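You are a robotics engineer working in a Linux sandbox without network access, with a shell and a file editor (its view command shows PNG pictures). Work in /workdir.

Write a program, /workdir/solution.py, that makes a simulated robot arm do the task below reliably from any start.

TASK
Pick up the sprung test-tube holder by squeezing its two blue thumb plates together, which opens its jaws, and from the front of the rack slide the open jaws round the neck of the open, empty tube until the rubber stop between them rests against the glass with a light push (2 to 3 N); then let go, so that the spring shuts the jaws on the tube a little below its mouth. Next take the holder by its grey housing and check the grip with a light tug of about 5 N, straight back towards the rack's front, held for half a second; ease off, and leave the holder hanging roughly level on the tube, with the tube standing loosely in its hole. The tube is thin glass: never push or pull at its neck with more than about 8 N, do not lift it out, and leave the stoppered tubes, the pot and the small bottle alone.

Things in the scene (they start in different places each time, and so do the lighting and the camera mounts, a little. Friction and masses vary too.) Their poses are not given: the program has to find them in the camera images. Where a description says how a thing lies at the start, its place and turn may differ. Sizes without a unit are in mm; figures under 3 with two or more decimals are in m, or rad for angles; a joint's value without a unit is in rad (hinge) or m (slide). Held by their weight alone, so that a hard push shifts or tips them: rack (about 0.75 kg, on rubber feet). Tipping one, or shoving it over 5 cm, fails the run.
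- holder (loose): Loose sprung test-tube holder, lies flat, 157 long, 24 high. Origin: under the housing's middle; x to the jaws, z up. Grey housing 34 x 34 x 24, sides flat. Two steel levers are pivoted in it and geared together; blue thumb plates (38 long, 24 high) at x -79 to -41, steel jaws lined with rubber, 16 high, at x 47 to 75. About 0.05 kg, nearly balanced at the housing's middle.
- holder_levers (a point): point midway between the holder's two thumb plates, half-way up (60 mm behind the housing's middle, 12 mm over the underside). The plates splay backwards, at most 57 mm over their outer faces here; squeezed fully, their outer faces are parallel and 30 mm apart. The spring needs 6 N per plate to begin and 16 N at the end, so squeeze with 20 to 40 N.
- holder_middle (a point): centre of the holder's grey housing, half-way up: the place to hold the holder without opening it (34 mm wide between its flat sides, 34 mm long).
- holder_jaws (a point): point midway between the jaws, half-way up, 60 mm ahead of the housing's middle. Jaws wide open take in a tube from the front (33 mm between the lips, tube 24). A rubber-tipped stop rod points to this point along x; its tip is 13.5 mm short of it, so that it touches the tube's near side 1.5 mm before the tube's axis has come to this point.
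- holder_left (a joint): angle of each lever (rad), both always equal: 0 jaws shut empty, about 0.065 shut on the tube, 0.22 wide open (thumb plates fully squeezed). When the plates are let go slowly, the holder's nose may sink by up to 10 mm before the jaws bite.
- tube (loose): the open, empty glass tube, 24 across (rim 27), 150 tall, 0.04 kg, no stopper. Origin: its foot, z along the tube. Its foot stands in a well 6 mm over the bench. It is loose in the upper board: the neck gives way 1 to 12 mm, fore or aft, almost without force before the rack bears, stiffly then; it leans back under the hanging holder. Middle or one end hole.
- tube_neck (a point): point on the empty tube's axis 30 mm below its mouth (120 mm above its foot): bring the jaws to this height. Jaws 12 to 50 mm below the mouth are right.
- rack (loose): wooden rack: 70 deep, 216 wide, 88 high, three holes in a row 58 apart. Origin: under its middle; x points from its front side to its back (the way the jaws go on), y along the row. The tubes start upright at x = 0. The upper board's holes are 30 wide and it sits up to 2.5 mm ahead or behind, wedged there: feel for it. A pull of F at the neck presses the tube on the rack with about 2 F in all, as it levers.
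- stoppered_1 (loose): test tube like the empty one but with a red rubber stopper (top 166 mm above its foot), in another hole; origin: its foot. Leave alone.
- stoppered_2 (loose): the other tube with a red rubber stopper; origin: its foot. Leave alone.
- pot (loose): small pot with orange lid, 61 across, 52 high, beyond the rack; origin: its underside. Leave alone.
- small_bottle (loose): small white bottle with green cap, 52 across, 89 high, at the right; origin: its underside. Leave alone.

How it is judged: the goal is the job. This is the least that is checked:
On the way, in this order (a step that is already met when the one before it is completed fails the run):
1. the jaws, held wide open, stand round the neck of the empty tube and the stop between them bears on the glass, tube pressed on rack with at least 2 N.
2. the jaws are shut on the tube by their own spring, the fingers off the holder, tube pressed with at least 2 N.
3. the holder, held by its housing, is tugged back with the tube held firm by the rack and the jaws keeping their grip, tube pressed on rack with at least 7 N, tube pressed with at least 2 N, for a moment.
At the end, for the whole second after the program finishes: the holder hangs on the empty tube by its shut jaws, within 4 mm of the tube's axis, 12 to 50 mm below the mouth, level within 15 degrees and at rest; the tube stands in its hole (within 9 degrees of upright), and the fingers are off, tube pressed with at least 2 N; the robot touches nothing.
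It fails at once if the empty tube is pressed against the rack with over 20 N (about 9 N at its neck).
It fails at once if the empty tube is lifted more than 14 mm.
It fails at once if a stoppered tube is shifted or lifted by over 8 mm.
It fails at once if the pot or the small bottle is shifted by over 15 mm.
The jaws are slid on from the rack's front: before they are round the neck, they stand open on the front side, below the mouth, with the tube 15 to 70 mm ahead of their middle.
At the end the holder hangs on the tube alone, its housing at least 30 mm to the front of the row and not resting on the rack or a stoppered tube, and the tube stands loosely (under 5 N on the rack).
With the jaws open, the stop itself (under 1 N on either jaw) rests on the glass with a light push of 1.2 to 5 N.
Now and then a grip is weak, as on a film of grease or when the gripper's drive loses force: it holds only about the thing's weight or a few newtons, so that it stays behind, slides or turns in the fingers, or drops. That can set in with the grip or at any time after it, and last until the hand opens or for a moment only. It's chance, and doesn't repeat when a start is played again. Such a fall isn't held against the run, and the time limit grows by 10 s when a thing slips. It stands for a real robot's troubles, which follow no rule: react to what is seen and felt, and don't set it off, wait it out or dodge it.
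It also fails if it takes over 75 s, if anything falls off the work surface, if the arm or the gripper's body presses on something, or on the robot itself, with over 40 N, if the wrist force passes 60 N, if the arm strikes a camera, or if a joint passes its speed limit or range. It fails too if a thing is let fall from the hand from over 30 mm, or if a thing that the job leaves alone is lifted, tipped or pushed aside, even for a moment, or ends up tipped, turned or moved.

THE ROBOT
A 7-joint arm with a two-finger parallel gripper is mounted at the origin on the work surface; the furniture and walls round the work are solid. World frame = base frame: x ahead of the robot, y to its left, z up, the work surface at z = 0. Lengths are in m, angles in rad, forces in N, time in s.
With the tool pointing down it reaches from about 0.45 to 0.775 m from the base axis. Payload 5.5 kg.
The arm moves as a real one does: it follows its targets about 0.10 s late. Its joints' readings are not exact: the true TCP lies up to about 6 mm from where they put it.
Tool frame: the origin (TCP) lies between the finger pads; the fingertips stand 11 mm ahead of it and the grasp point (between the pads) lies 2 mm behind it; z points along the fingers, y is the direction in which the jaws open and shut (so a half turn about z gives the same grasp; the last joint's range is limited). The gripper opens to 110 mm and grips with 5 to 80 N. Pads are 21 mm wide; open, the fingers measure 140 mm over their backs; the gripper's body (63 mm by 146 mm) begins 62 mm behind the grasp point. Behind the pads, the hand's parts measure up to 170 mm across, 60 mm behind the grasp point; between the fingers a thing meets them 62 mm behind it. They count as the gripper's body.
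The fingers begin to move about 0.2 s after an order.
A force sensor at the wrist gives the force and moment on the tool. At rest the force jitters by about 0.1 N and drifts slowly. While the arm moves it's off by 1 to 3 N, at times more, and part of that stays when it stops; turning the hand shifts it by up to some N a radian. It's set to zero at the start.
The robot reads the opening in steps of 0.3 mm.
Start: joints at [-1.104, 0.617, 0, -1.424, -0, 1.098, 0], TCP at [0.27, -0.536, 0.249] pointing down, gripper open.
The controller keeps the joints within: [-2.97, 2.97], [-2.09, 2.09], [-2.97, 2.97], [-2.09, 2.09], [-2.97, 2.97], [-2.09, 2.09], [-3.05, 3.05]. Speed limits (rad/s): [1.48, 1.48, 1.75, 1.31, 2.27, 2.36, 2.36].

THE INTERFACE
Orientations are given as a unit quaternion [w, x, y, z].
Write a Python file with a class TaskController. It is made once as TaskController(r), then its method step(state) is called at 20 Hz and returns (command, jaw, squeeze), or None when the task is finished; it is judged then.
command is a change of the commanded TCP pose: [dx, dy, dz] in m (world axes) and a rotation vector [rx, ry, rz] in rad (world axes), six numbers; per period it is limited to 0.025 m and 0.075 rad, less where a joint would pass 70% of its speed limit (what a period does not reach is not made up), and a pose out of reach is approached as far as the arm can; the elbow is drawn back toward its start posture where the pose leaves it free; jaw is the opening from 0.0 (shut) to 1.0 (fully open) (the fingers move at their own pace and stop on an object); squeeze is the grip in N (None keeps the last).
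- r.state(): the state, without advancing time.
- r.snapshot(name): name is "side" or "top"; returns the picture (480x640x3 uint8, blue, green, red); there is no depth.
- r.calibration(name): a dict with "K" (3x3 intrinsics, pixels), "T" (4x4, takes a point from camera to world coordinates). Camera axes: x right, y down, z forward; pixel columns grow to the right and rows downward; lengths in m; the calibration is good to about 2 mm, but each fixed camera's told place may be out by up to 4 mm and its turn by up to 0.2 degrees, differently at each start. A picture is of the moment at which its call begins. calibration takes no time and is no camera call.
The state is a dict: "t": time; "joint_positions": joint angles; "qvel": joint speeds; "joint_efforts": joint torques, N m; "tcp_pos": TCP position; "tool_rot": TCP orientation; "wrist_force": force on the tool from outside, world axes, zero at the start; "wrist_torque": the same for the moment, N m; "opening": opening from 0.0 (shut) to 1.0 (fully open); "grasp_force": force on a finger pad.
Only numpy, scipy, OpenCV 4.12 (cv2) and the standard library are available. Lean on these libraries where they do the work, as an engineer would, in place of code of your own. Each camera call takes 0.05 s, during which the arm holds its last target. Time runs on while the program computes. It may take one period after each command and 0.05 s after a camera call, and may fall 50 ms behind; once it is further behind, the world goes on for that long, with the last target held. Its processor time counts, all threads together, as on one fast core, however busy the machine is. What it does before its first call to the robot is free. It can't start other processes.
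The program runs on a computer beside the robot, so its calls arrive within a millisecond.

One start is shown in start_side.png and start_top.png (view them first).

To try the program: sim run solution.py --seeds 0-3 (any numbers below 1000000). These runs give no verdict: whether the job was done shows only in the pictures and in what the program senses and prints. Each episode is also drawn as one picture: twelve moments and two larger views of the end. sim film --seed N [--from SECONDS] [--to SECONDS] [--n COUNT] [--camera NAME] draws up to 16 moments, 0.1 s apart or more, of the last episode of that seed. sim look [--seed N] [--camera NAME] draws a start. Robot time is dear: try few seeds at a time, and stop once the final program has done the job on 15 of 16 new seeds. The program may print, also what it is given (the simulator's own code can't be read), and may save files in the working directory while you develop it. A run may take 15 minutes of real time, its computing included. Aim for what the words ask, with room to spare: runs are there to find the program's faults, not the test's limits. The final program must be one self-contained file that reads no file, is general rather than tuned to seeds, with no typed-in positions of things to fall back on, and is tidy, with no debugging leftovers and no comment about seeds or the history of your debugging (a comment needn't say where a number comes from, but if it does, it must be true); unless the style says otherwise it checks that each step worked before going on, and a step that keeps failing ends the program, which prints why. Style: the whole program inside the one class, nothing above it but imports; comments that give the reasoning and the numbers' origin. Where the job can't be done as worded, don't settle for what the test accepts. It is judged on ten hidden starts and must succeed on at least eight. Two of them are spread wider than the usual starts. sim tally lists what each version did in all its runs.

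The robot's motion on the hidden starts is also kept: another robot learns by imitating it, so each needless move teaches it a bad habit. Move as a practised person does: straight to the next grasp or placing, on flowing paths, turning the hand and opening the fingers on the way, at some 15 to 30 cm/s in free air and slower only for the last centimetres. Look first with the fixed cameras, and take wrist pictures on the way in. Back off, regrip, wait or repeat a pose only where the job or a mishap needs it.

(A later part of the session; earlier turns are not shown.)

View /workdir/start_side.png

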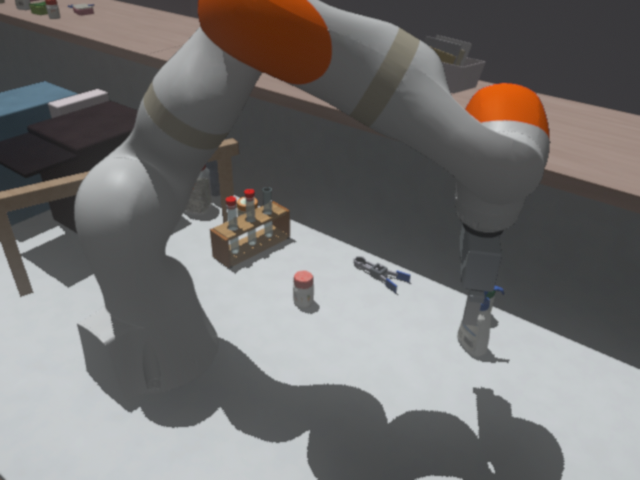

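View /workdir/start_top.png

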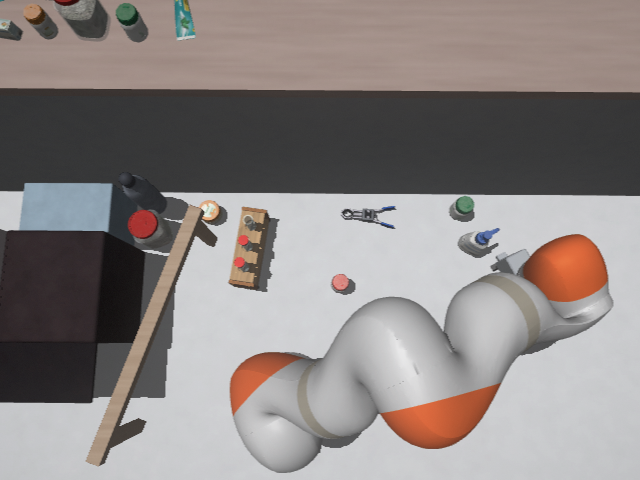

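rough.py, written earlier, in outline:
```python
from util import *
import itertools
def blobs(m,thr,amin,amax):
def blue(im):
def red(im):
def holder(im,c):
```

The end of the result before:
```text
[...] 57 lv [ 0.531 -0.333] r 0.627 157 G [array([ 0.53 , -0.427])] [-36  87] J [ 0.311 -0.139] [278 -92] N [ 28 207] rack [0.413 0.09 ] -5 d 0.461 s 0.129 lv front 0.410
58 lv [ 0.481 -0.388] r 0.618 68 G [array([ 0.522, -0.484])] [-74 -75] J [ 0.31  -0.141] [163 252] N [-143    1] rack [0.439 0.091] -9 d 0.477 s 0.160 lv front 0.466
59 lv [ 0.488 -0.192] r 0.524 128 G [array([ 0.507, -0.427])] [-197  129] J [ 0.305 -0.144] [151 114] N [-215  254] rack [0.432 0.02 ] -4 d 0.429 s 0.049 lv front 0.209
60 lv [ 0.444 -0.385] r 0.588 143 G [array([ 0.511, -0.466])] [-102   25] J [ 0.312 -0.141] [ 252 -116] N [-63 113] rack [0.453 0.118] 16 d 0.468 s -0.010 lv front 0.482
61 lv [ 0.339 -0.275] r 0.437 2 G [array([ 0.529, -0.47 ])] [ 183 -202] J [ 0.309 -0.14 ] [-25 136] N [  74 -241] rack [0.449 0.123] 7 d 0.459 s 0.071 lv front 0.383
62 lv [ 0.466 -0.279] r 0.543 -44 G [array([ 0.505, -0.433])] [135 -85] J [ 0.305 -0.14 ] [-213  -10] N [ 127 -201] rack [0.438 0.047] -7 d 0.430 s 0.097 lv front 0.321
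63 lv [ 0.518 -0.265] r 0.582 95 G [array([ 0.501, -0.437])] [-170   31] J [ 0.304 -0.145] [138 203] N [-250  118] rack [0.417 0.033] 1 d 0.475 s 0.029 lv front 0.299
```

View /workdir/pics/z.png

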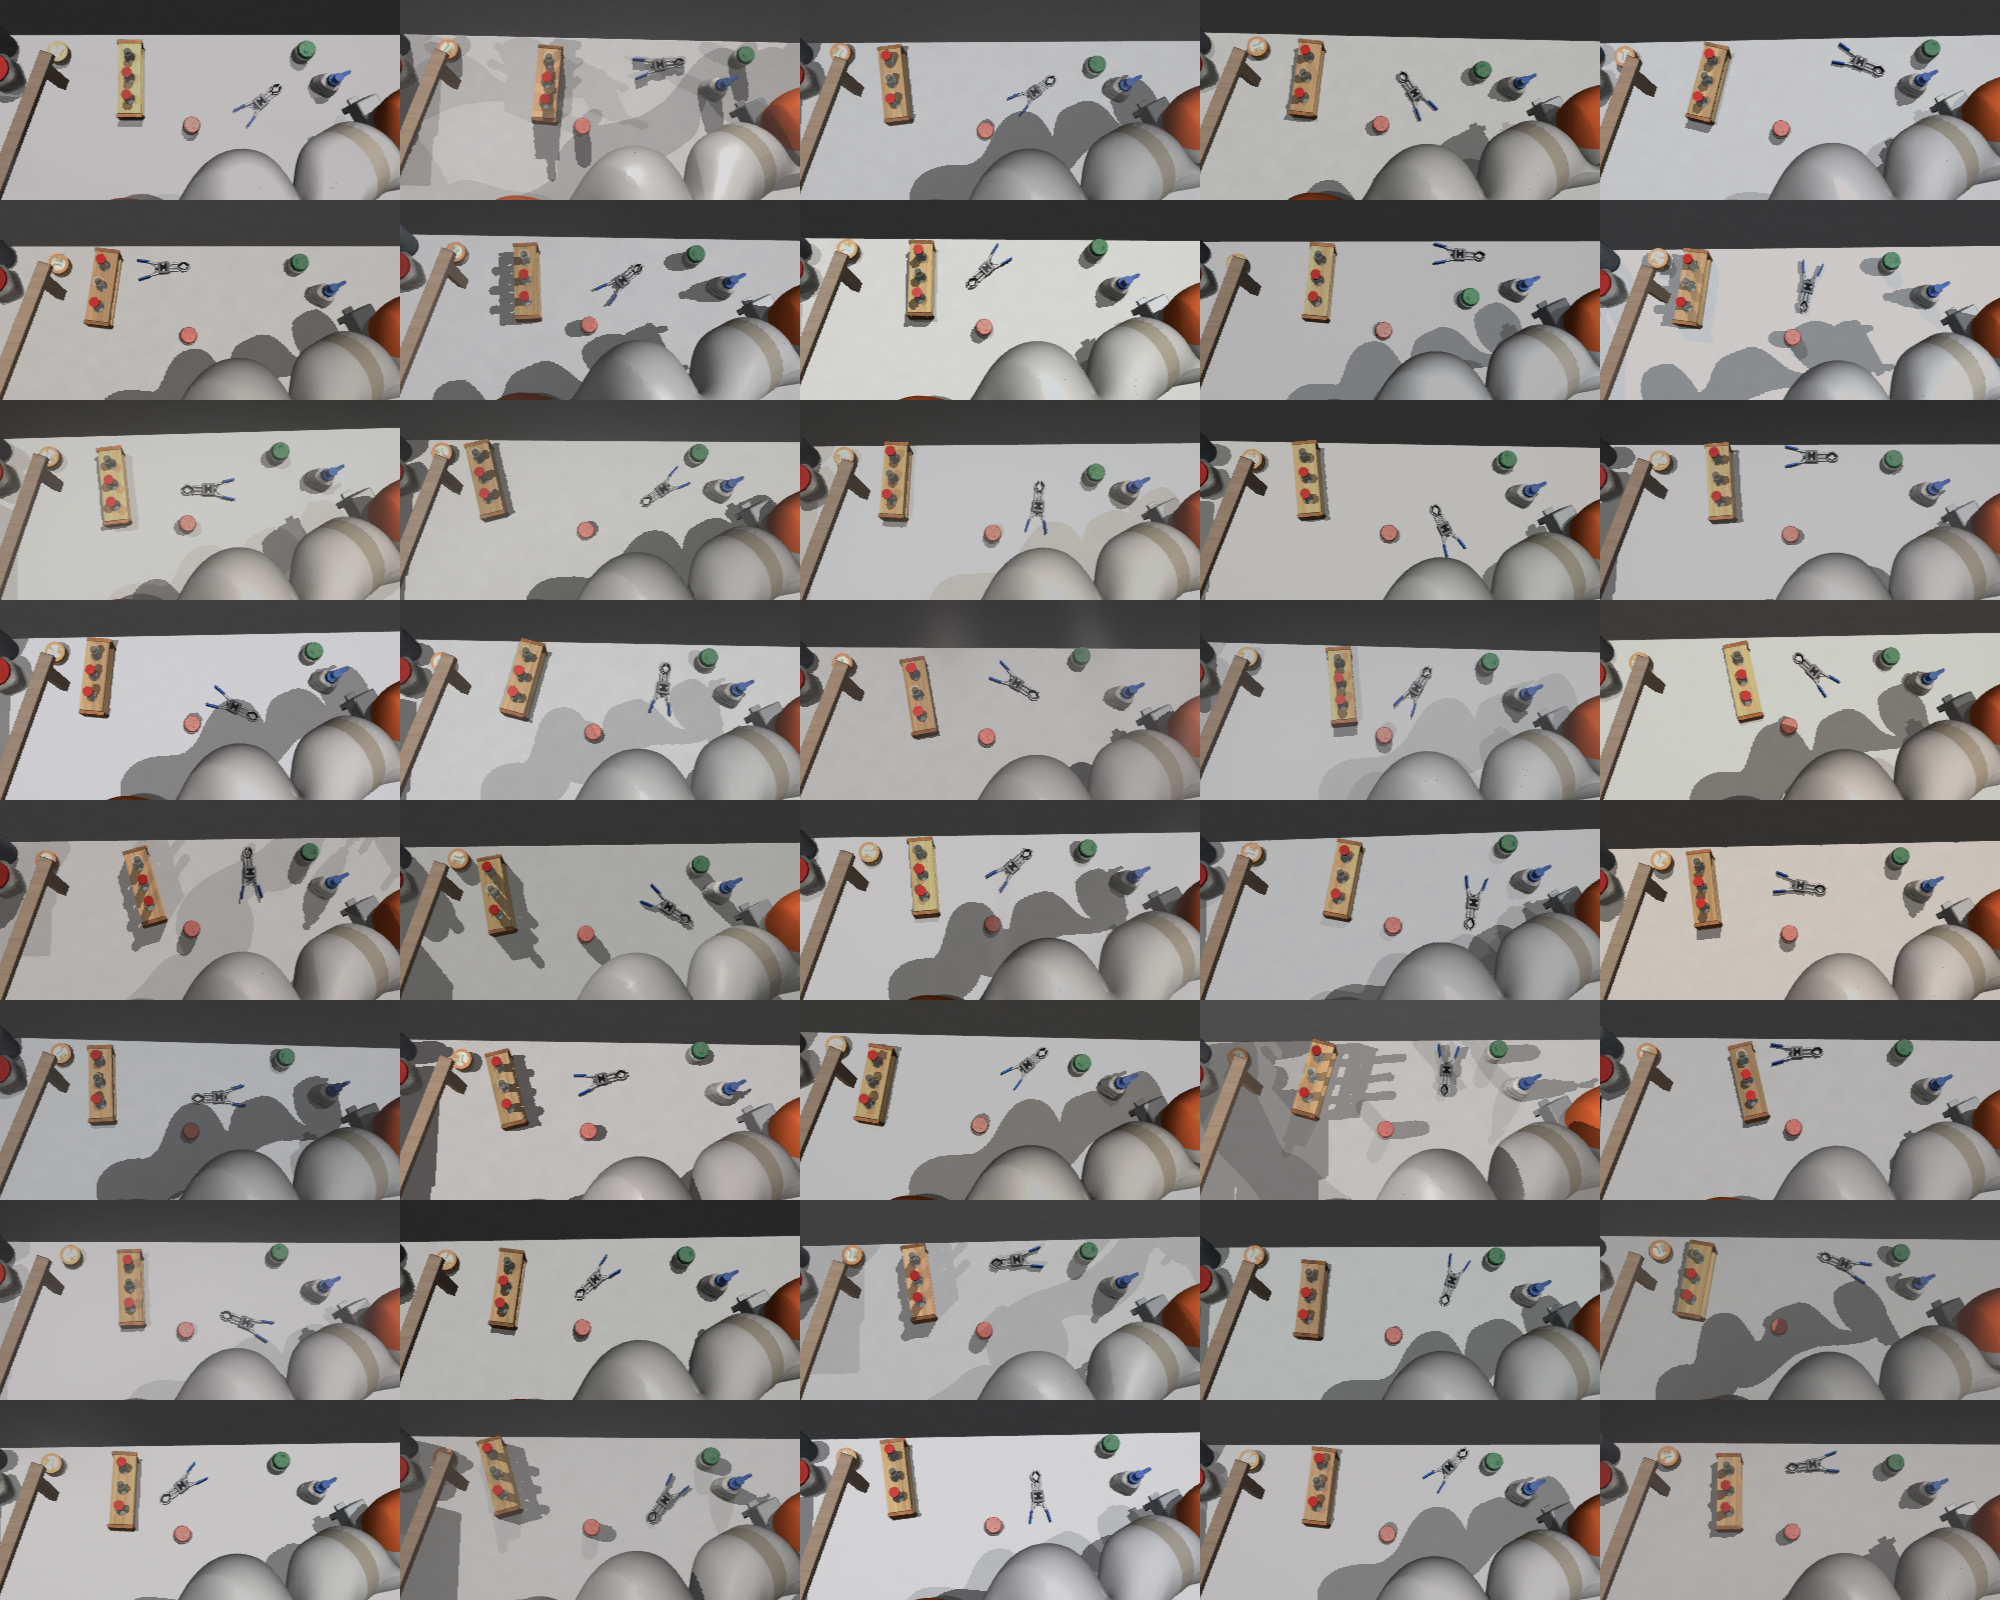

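```bash
cd /workdir; python3 - <<'E'
from rough import *
# average orthographic-ish views: a vertical plane through each thing, as seen by the side camera
def plane(d,P0,w,z0,z1,s):
    c=d['side_c'];v=P0-c['T'][:3,3];v[2]=0;v/=np.linalg.norm(v);r=np.array([v[1],-v[0],0])
    A,Z=np.meshgrid(np.arange(-w,w,s),np.arange(z1,z0,-s));P=P0*[1,1,0]+A.reshape(-1,1)*r+Z.reshape(-1,1)*[0,0,1]
    return cv2.remap(d['side'],proj(c,P).astype(np.float32).reshape(*A.shape,2),None,cv2.INTER_CUBIC).astype(float)
st=[];jar=[]
for i in range(64):
    d=load(i);S=stoppers(d['top'],d['top_c'])[0];c=d['side_c']
    for k in S:
        u=proj(c,k[0])[0];B=[b[0] for b in blobs(red(d['side']),.45,30,200)];b=min(B,key=lambda b:np.linalg.norm(b-u))
        st.append(plane(d,back(c,b,.166),.03,.12,.2,.0001))
    jar.append(plane(d,np.array([.308,-.139,0]),.05,-.02,.113,.1/600))
a=np.mean(st,0);j=np.mean(jar,0)[:800]
a[::100]=255;a[:,::100]=255;j[(np.arange(0.11,-.02,-.01)*-6000+.113*6000).astype(int).clip(0,799)]=255
log,pics,cal,info=pickle.load(open('data/r9.pkl','rb'))
t=pics[5][3];u=proj(cal['side'],[.43,-.515,.1])[0]
T=[pics[5][2],t]
b=np.vstack([crop(t,*u,60,100,5),crop(pics[5][2],*proj(cal['top'],[.42,-.515,.12])[0],60,60,5)])
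cv2.imwrite('pics/z.png',np.hstack([a[:800],j,b]).clip(0,255).astype(np.uint8))
def tri(u1,u2):
    A=np.zeros((3,3));b=np.zeros(3)
    for c,u in((cal['top'],u1),(cal['side'],u2)):
        o=c['T'][:3,3];d=back(c,u,0)-o;d/=np.linalg.norm(d);M=np.eye(3)-np.outer(d,d);A+=M;b+=M@o
    return np.linalg.solve(A,b)
for n,im in(('top',T[0]),('side',T[1])): print(n,[(b[0].round(1),b[1]) for b in blobs(blue(im),.2,60,600)])
pickle.dump(0,open('/tmp/x','wb'))
print(u,[proj(cal['side'],[.42,-.515,z])[0] for z in(0,.1,.15,.2)],[proj(cal['top'],[.42,-.515,z])[0] for z in(0,.1,.15,.2)],proj(cal['top'],[.42,-.515,.12]))
E
```

View /workdir/pics/z.png

```text
Traceback (most recent call last):
  File "<stdin>", line 20, in <module>
ValueError: all the input array dimensions except for the concatenation axis must match exactly, but along dimension 0, the array at index 0 has size 800 and the array at index 1 has size 798
```

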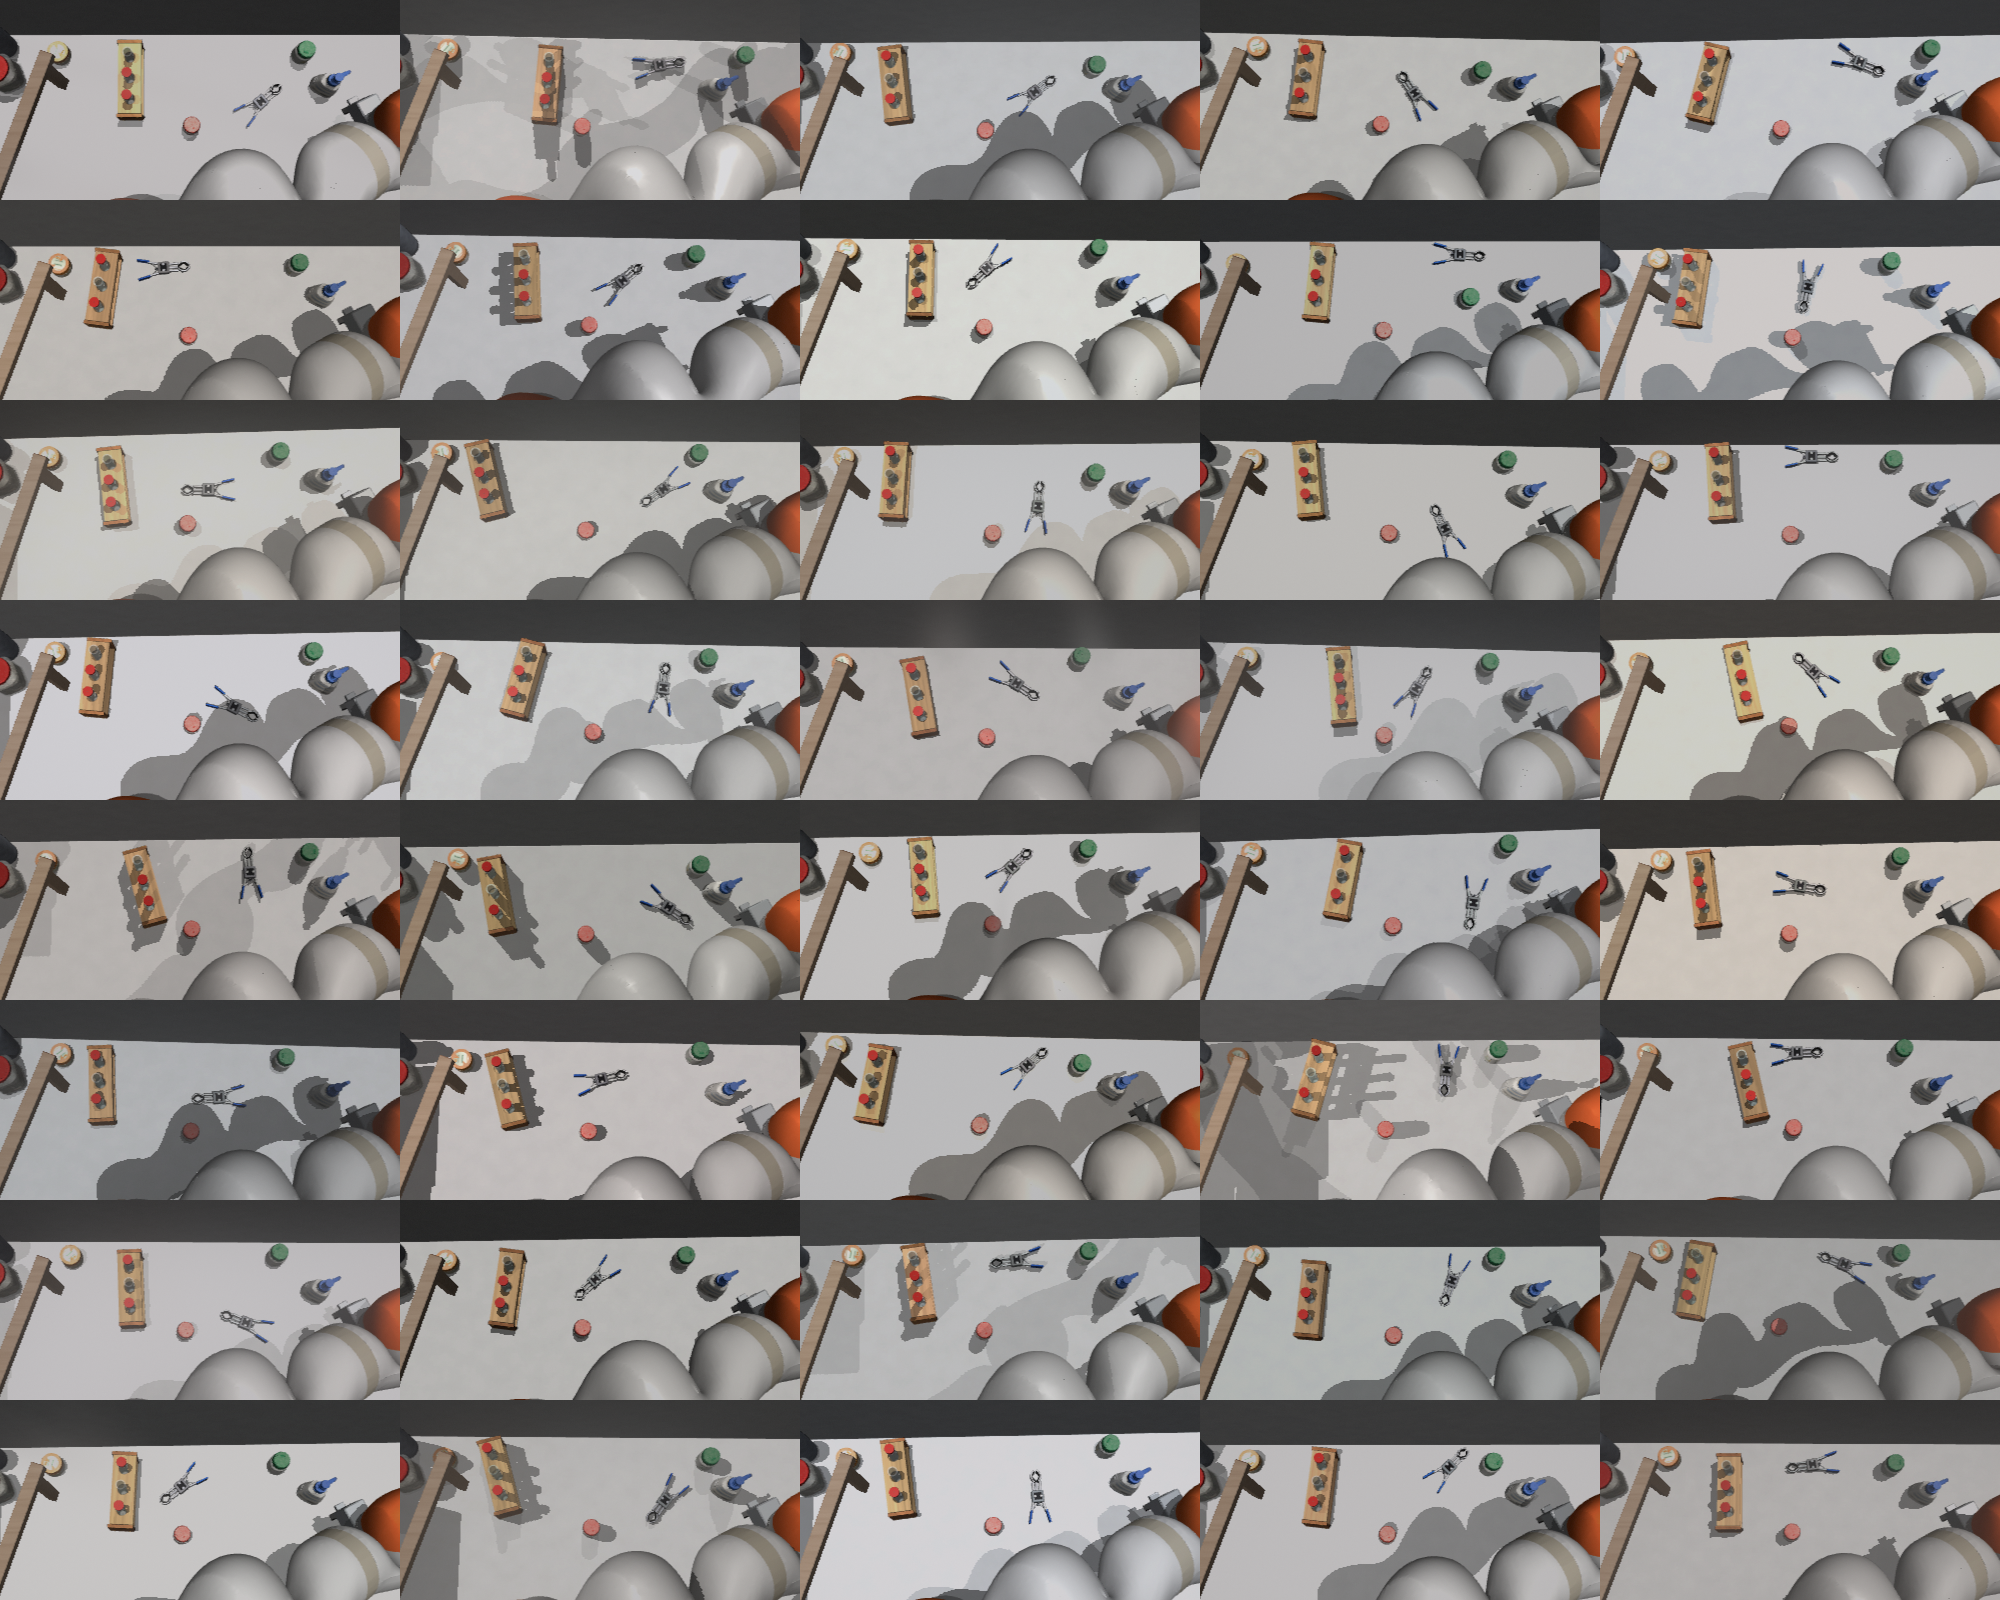

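```bash
cd /workdir; python3 - <<'E'
from rough import *
def plane(im,c,P0,w,z0,z1,s):
    v=P0-c['T'][:3,3];v[2]=0;v/=np.linalg.norm(v);r=np.array([v[1],-v[0],0])
    A,Z=np.meshgrid(np.arange(-w,w,s),np.linspace(z1,z0,800));P=P0*[1,1,0]+A.reshape(-1,1)*r+Z.reshape(-1,1)*[0,0,1]
    return cv2.remap(im,proj(c,P).astype(np.float32).reshape(*A.shape,2),None,cv2.INTER_CUBIC).astype(float)
st=[];jar=[]
for i in range(64):
    d=load(i);S=stoppers(d['top'],d['top_c'])[0];c=d['side_c']
    for k in S:
        u=proj(c,k[0])[0];B=[b[0] for b in blobs(red(d['side']),.45,30,200)];b=min(B,key=lambda b:np.linalg.norm(b-u))
        st.append(plane(d['side'],c,back(c,b,.166),.025,.12,.2,.0001))
    jar.append(plane(d['side'],c,np.array([.308,-.139,0]),.04,-.04,.12,.0002))
a=np.mean(st,0);j=np.mean(jar,0)
a[::100]=255;a[:,50::100]=255;j[::100]=255;j[:,::100]=255
log,pics,cal,info=pickle.load(open('data/r9.pkl','rb'))
p=plane(pics[5][3],cal['side'],np.array([.42,-.515,0]),.08,-.08,.24,.0004);p[::100]=255;p[:,::100]=255
t=cv2.resize(crop(pics[5][2],*proj(cal['top'],[.42,-.515,.12])[0],40,80,10),(400,800))
cv2.imwrite('pics/z.png',np.hstack([a,j,p,t]).clip(0,255).astype(np.uint8))
for n,im in(('top',pics[5][2]),('side',pics[5][3])): print(n,[(b[0].round(1),b[1]) for b in blobs(blue(im),.2,60,600)])
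print([proj(cal['side'],[.42,-.515,z])[0] for z in(0,.1,.15,.2)],[proj(cal['top'],[.42,-.515,z])[0] for z in(0,.1,.15,.2)],proj(cal['top'],[.42,-.515,.12]))
E
```

View /workdir/pics/z.png

```text
top [(array([485.6, 232.4]), np.int32(177))]
side [(array([345.1, 214.3]), np.int32(115)), (array([493.7, 296.4]), np.int32(380))]
[array([480.3637, 348.3901]), array([488.8579, 312.3577]), array([493.4239, 292.9885]), array([498.2244, 272.6247])] [array([469.8897, 245.5755]), array([480.039 , 239.2448]), array([485.6657, 235.735 ]), array([491.7159, 231.9611])] [[482.2418 237.8708]]
```

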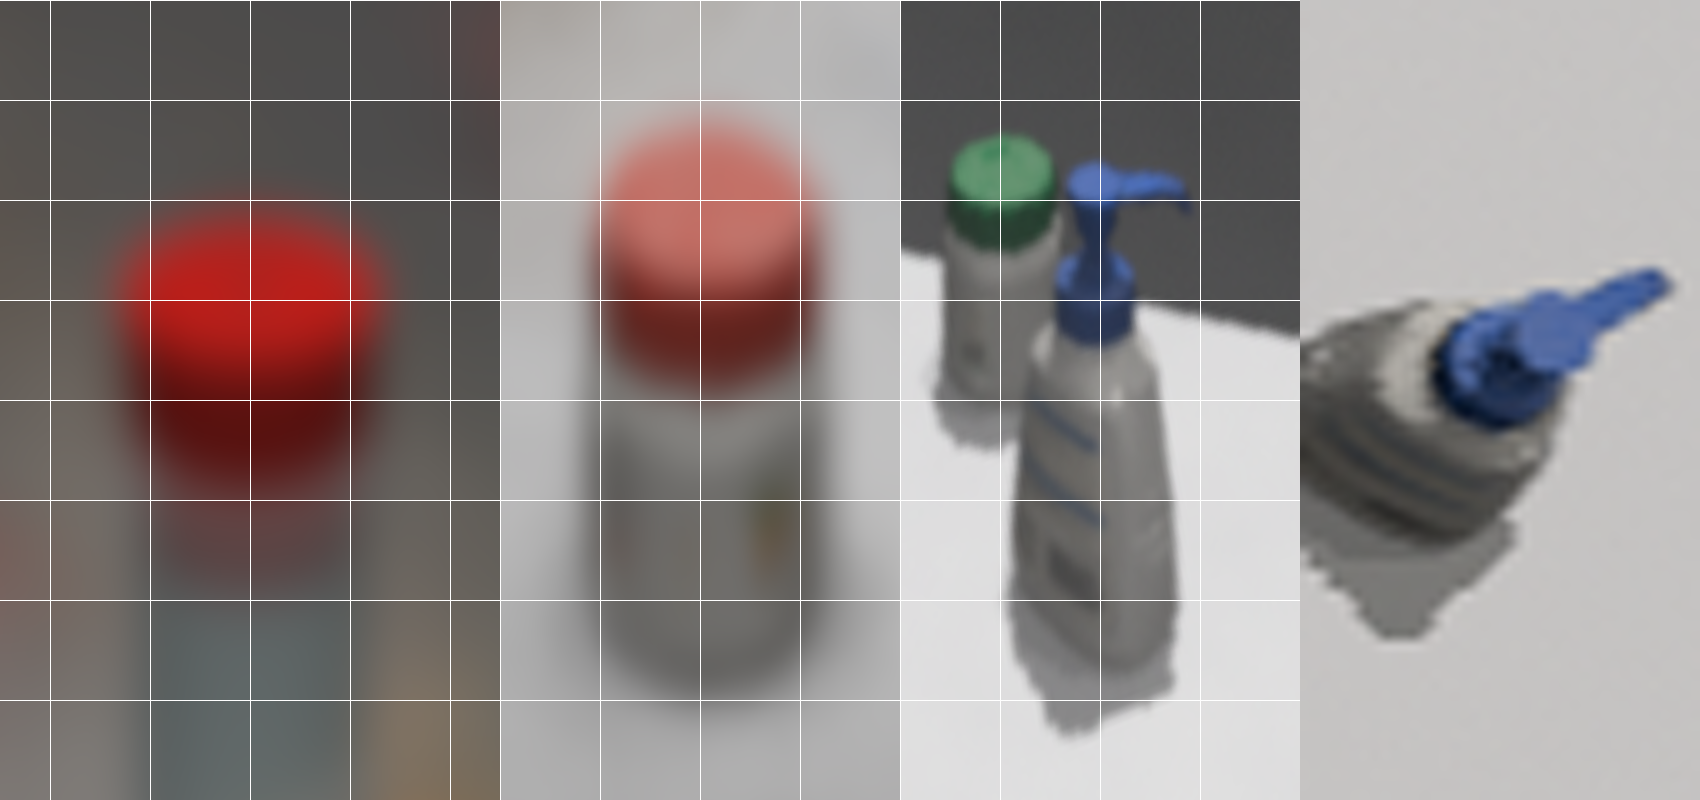

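```bash
cd /workdir; cat > fit.py <<'E'
from rough import *
from scipy.optimize import least_squares
from scipy.spatial.transform import Rotation as Rot
import time
def box(lo,hi):
    xy=[(lo[0],lo[1]),(hi[0],lo[1]),(hi[0],hi[1]),(lo[0],hi[1])]
    return np.array([[(x,y,z) for x,y in xy] for z in(lo[2],hi[2])],float)
def cone(c,r0,r1,z0,z1):
    a=np.arange(20)*np.pi/10
    return np.array([np.c_[c[0]+r*np.cos(a),c[1]+r*np.sin(a),np.full(20,z)] for r,z in((r0,z0),(r1,z1))])
def render(c,solids,win,n,blur):
    u0,v0,w,h=win;lab=np.zeros((h*8,w*8),np.uint8)
    for P,labels in solids:
        uv=((proj(c,P.reshape(-1,3))-(u0-.5,v0-.5))*8-.5).reshape(2,-1,2);q=np.round(uv*16).astype(np.int32)
        cv2.fillConvexPoly(lab,cv2.convexHull(q.reshape(-1,2)),labels[0],shift=4)
        if len(labels)>2: cv2.fillConvexPoly(lab,q[:,[3,0]].reshape(-1,2)[[0,1,3,2]],labels[2],shift=4) if (P[0,0]-P[0,1])@(c['T'][:3,3]-P[0,0])>0 else 0
        cv2.fillConvexPoly(lab,q[1],labels[1],shift=4)
    return np.stack([cv2.GaussianBlur(cv2.resize((lab==k).astype(np.float32),(w,h),interpolation=cv2.INTER_AREA),(0,0),blur).ravel() for k in range(n)],1)
def fit(c,sig,build,x0,n,blur,centre,half,bg=None,ret=False):
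    u,v=proj(c,centre)[0].round().astype(int);win=(u-half,v-half,2*half+1,2*half+1);sl=np.s_[v-half:v+half+1,u-half:u+half+1]
    y=sig[sl].ravel()
    def res(x):
        A=render(c,build(x),win,n,blur)
        if bg is not None:A=np.c_[A,A[:,0]*bg[sl].ravel()]
        return A@np.linalg.solve(A.T@A+1e-3*np.eye(A.shape[1]),A.T@y)-y
    jac=lambda x:np.stack([res(x+e)-res(x-e) for e in np.eye(len(x))*.5],1)
    r=least_squares(res,x0,jac,max_nfev=8,xtol=1e-2,ftol=1e-3,x_scale=1.,method='lm')
    return r.x,np.sqrt(np.mean(r.fun**2))/y.std()
def plates(p,yaw,ang,th=.005,dx=0):
    R=Rot.from_euler('z',yaw).as_matrix();out=[]
    for s in(1,-1):
        piv=np.array([0,s*.009,0]);B=box((-.079+dx,s*(.015-th),0),(-.041+dx,s*.015,.024))
        B=(B-piv)@Rot.from_euler('z',-s*(.22-ang)).as_matrix().T+piv;out.append(B@R.T+p)
    return out
def balance(im):
    f=im.astype(np.float32);g=f[::8,::8].reshape(-1,3);m=np.median(g/(g.mean(1,keepdims=True)+1),0);return f/m.astype(np.float32)
def holderfit(c,im,h,blur,th=.005,yawfree=True):
    f=balance(im);sig=f[...,0]-f[...,2];o=c['T'][:3,3];p0=h[1]*[1,1,0]
    def build(x):
        P=plates(p0+[x[0]*1e-3,x[1]*1e-3,0],h[2]+(x[2]*.02 if yawfree else 0),0,th);P.sort(key=lambda B:-np.linalg.norm(B.mean((0,1))-o))
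        return [(P[0],(1,2,5)),(P[1],(3,4,5))]
    x,e=fit(c,sig,build,np.zeros(3 if yawfree else 2)+.01,6,blur,p0+[-.06*np.cos(h[2]),-.06*np.sin(h[2]),.012],20)
    return (e,p0+[x[0]*1e-3,x[1]*1e-3,0],h[2]+(x[2]*.02 if yawfree else 0))
def stopfit(c,im,p,blur,r0=.0118,r1=.0138,z0=.157,w=(1,-2,1)):
    sig=balance(im)@np.array(w,np.float32)
    def build(x):
        q=p[:2]+x*1e-3;return [(cone(q,.0105,.0105,.146,z0),(3,3)),(cone(q,r0,r1,z0,.172),(1,2))]
    x,e=fit(c,sig,build,np.zeros(2)+.01,4,blur,[p[0],p[1],.164],10)
    return p[:2]+x*1e-3,e
def sideinit(d,p):
    c=d['side_c'];u=proj(c,p)[0];B=[b[0] for b in blobs(red(d['side']),.45,30,200)];b=min(B,key=lambda b:np.linalg.norm(b-u));return back(c,b,.165)
if __name__=='__main__':
    D=[load(i) for i in range(12)]
    S=[[k[0] for k in stoppers(d['top'],d['top_c'])[0]] for d in D];H=[holder(d['top'],d['top_c']) for d in D]
    SS=[[sideinit(d,p) for p in s] for d,s in zip(D,S)]
    for kw in [dict(blur=b) for b in(.3,.5,.7,.9,1.1)]+[dict(blur=.8,r1=r) for r in(.0125,.013,.0135,.0145)]+[dict(blur=.8,r0=r) for r in(.0105,.011,.0125)]+[dict(blur=.8,z0=r) for r in(.154,.156,.158,.16)]:
        t=time.time();print(kw,np.median([stopfit(d['side_c'],d['side'],p,**kw)[1] for d,s in zip(D,SS) for p in s]).round(4),np.median([stopfit(d['top_c'],d['top'],p,**{**kw,'blur':kw['blur'] if len(kw)==1 else .3})[1] for d,s in zip(D,S) for p in s]).round(4),round(time.time()-t,2))
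    for kw in [dict(blur=b) for b in(.3,.5,.7,.9)]+[dict(blur=.8,th=t) for t in(.003,.004,.005,.006)]:
        print(kw,np.median([holderfit(d['side_c'],d['side'],h,**kw)[0] for d,h in zip(D,H)]).round(4),np.median([holderfit(d['top_c'],d['top'],h,**{**kw,'blur':kw['blur'] if len(kw)==1 else .3})[0] for d,h in zip(D,H)]).round(4))
E
OMP_NUM_THREADS=1 OPENBLAS_NUM_THREADS=1 python3 fit.py
```

```text
{'blur': 0.3} 0.233 0.2224 1.04
{'blur': 0.5} 0.1775 0.2018 1.07
{'blur': 0.7} 0.1437 0.2108 1.01
{'blur': 0.9} 0.1353 0.2364 0.94
{'blur': 1.1} 0.1475 0.2639 0.93
{'blur': 0.8, 'r1': 0.0125} 0.1376 0.1695 0.99
{'blur': 0.8, 'r1': 0.013} 0.1209 0.1659 1.15
{'blur': 0.8, 'r1': 0.0135} 0.1297 0.1888 0.97
{'blur': 0.8, 'r1': 0.0145} 0.1786 0.3134 1.08
{'blur': 0.8, 'r0': 0.0105} 0.1235 0.2238 1.01
{'blur': 0.8, 'r0': 0.011} 0.1263 0.2232 0.98
{'blur': 0.8, 'r0': 0.0125} 0.1477 0.2227 1.05
{'blur': 0.8, 'z0': 0.154} 0.1543 0.2225 0.99
{'blur': 0.8, 'z0': 0.156} 0.1425 0.2224 0.91
{'blur': 0.8, 'z0': 0.158} 0.1338 0.2217 0.88
{'blur': 0.8, 'z0': 0.16} 0.1434 0.221 1.04
{'blur': 0.3} 0.4781 0.2339
{'blur': 0.5} 0.3817 0.2547
{'blur': 0.7} 0.3398 0.3091
{'blur': 0.9} 0.3296 0.3628
{'blur': 0.8, 'th': 0.003} 0.3179 0.306
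{'blur': 0.8, 'th': 0.004} 0.3153 0.2262
{'blur': 0.8, 'th': 0.005} 0.3333 0.2339
{'blur': 0.8, 'th': 0.006} 0.3128 0.3176
```

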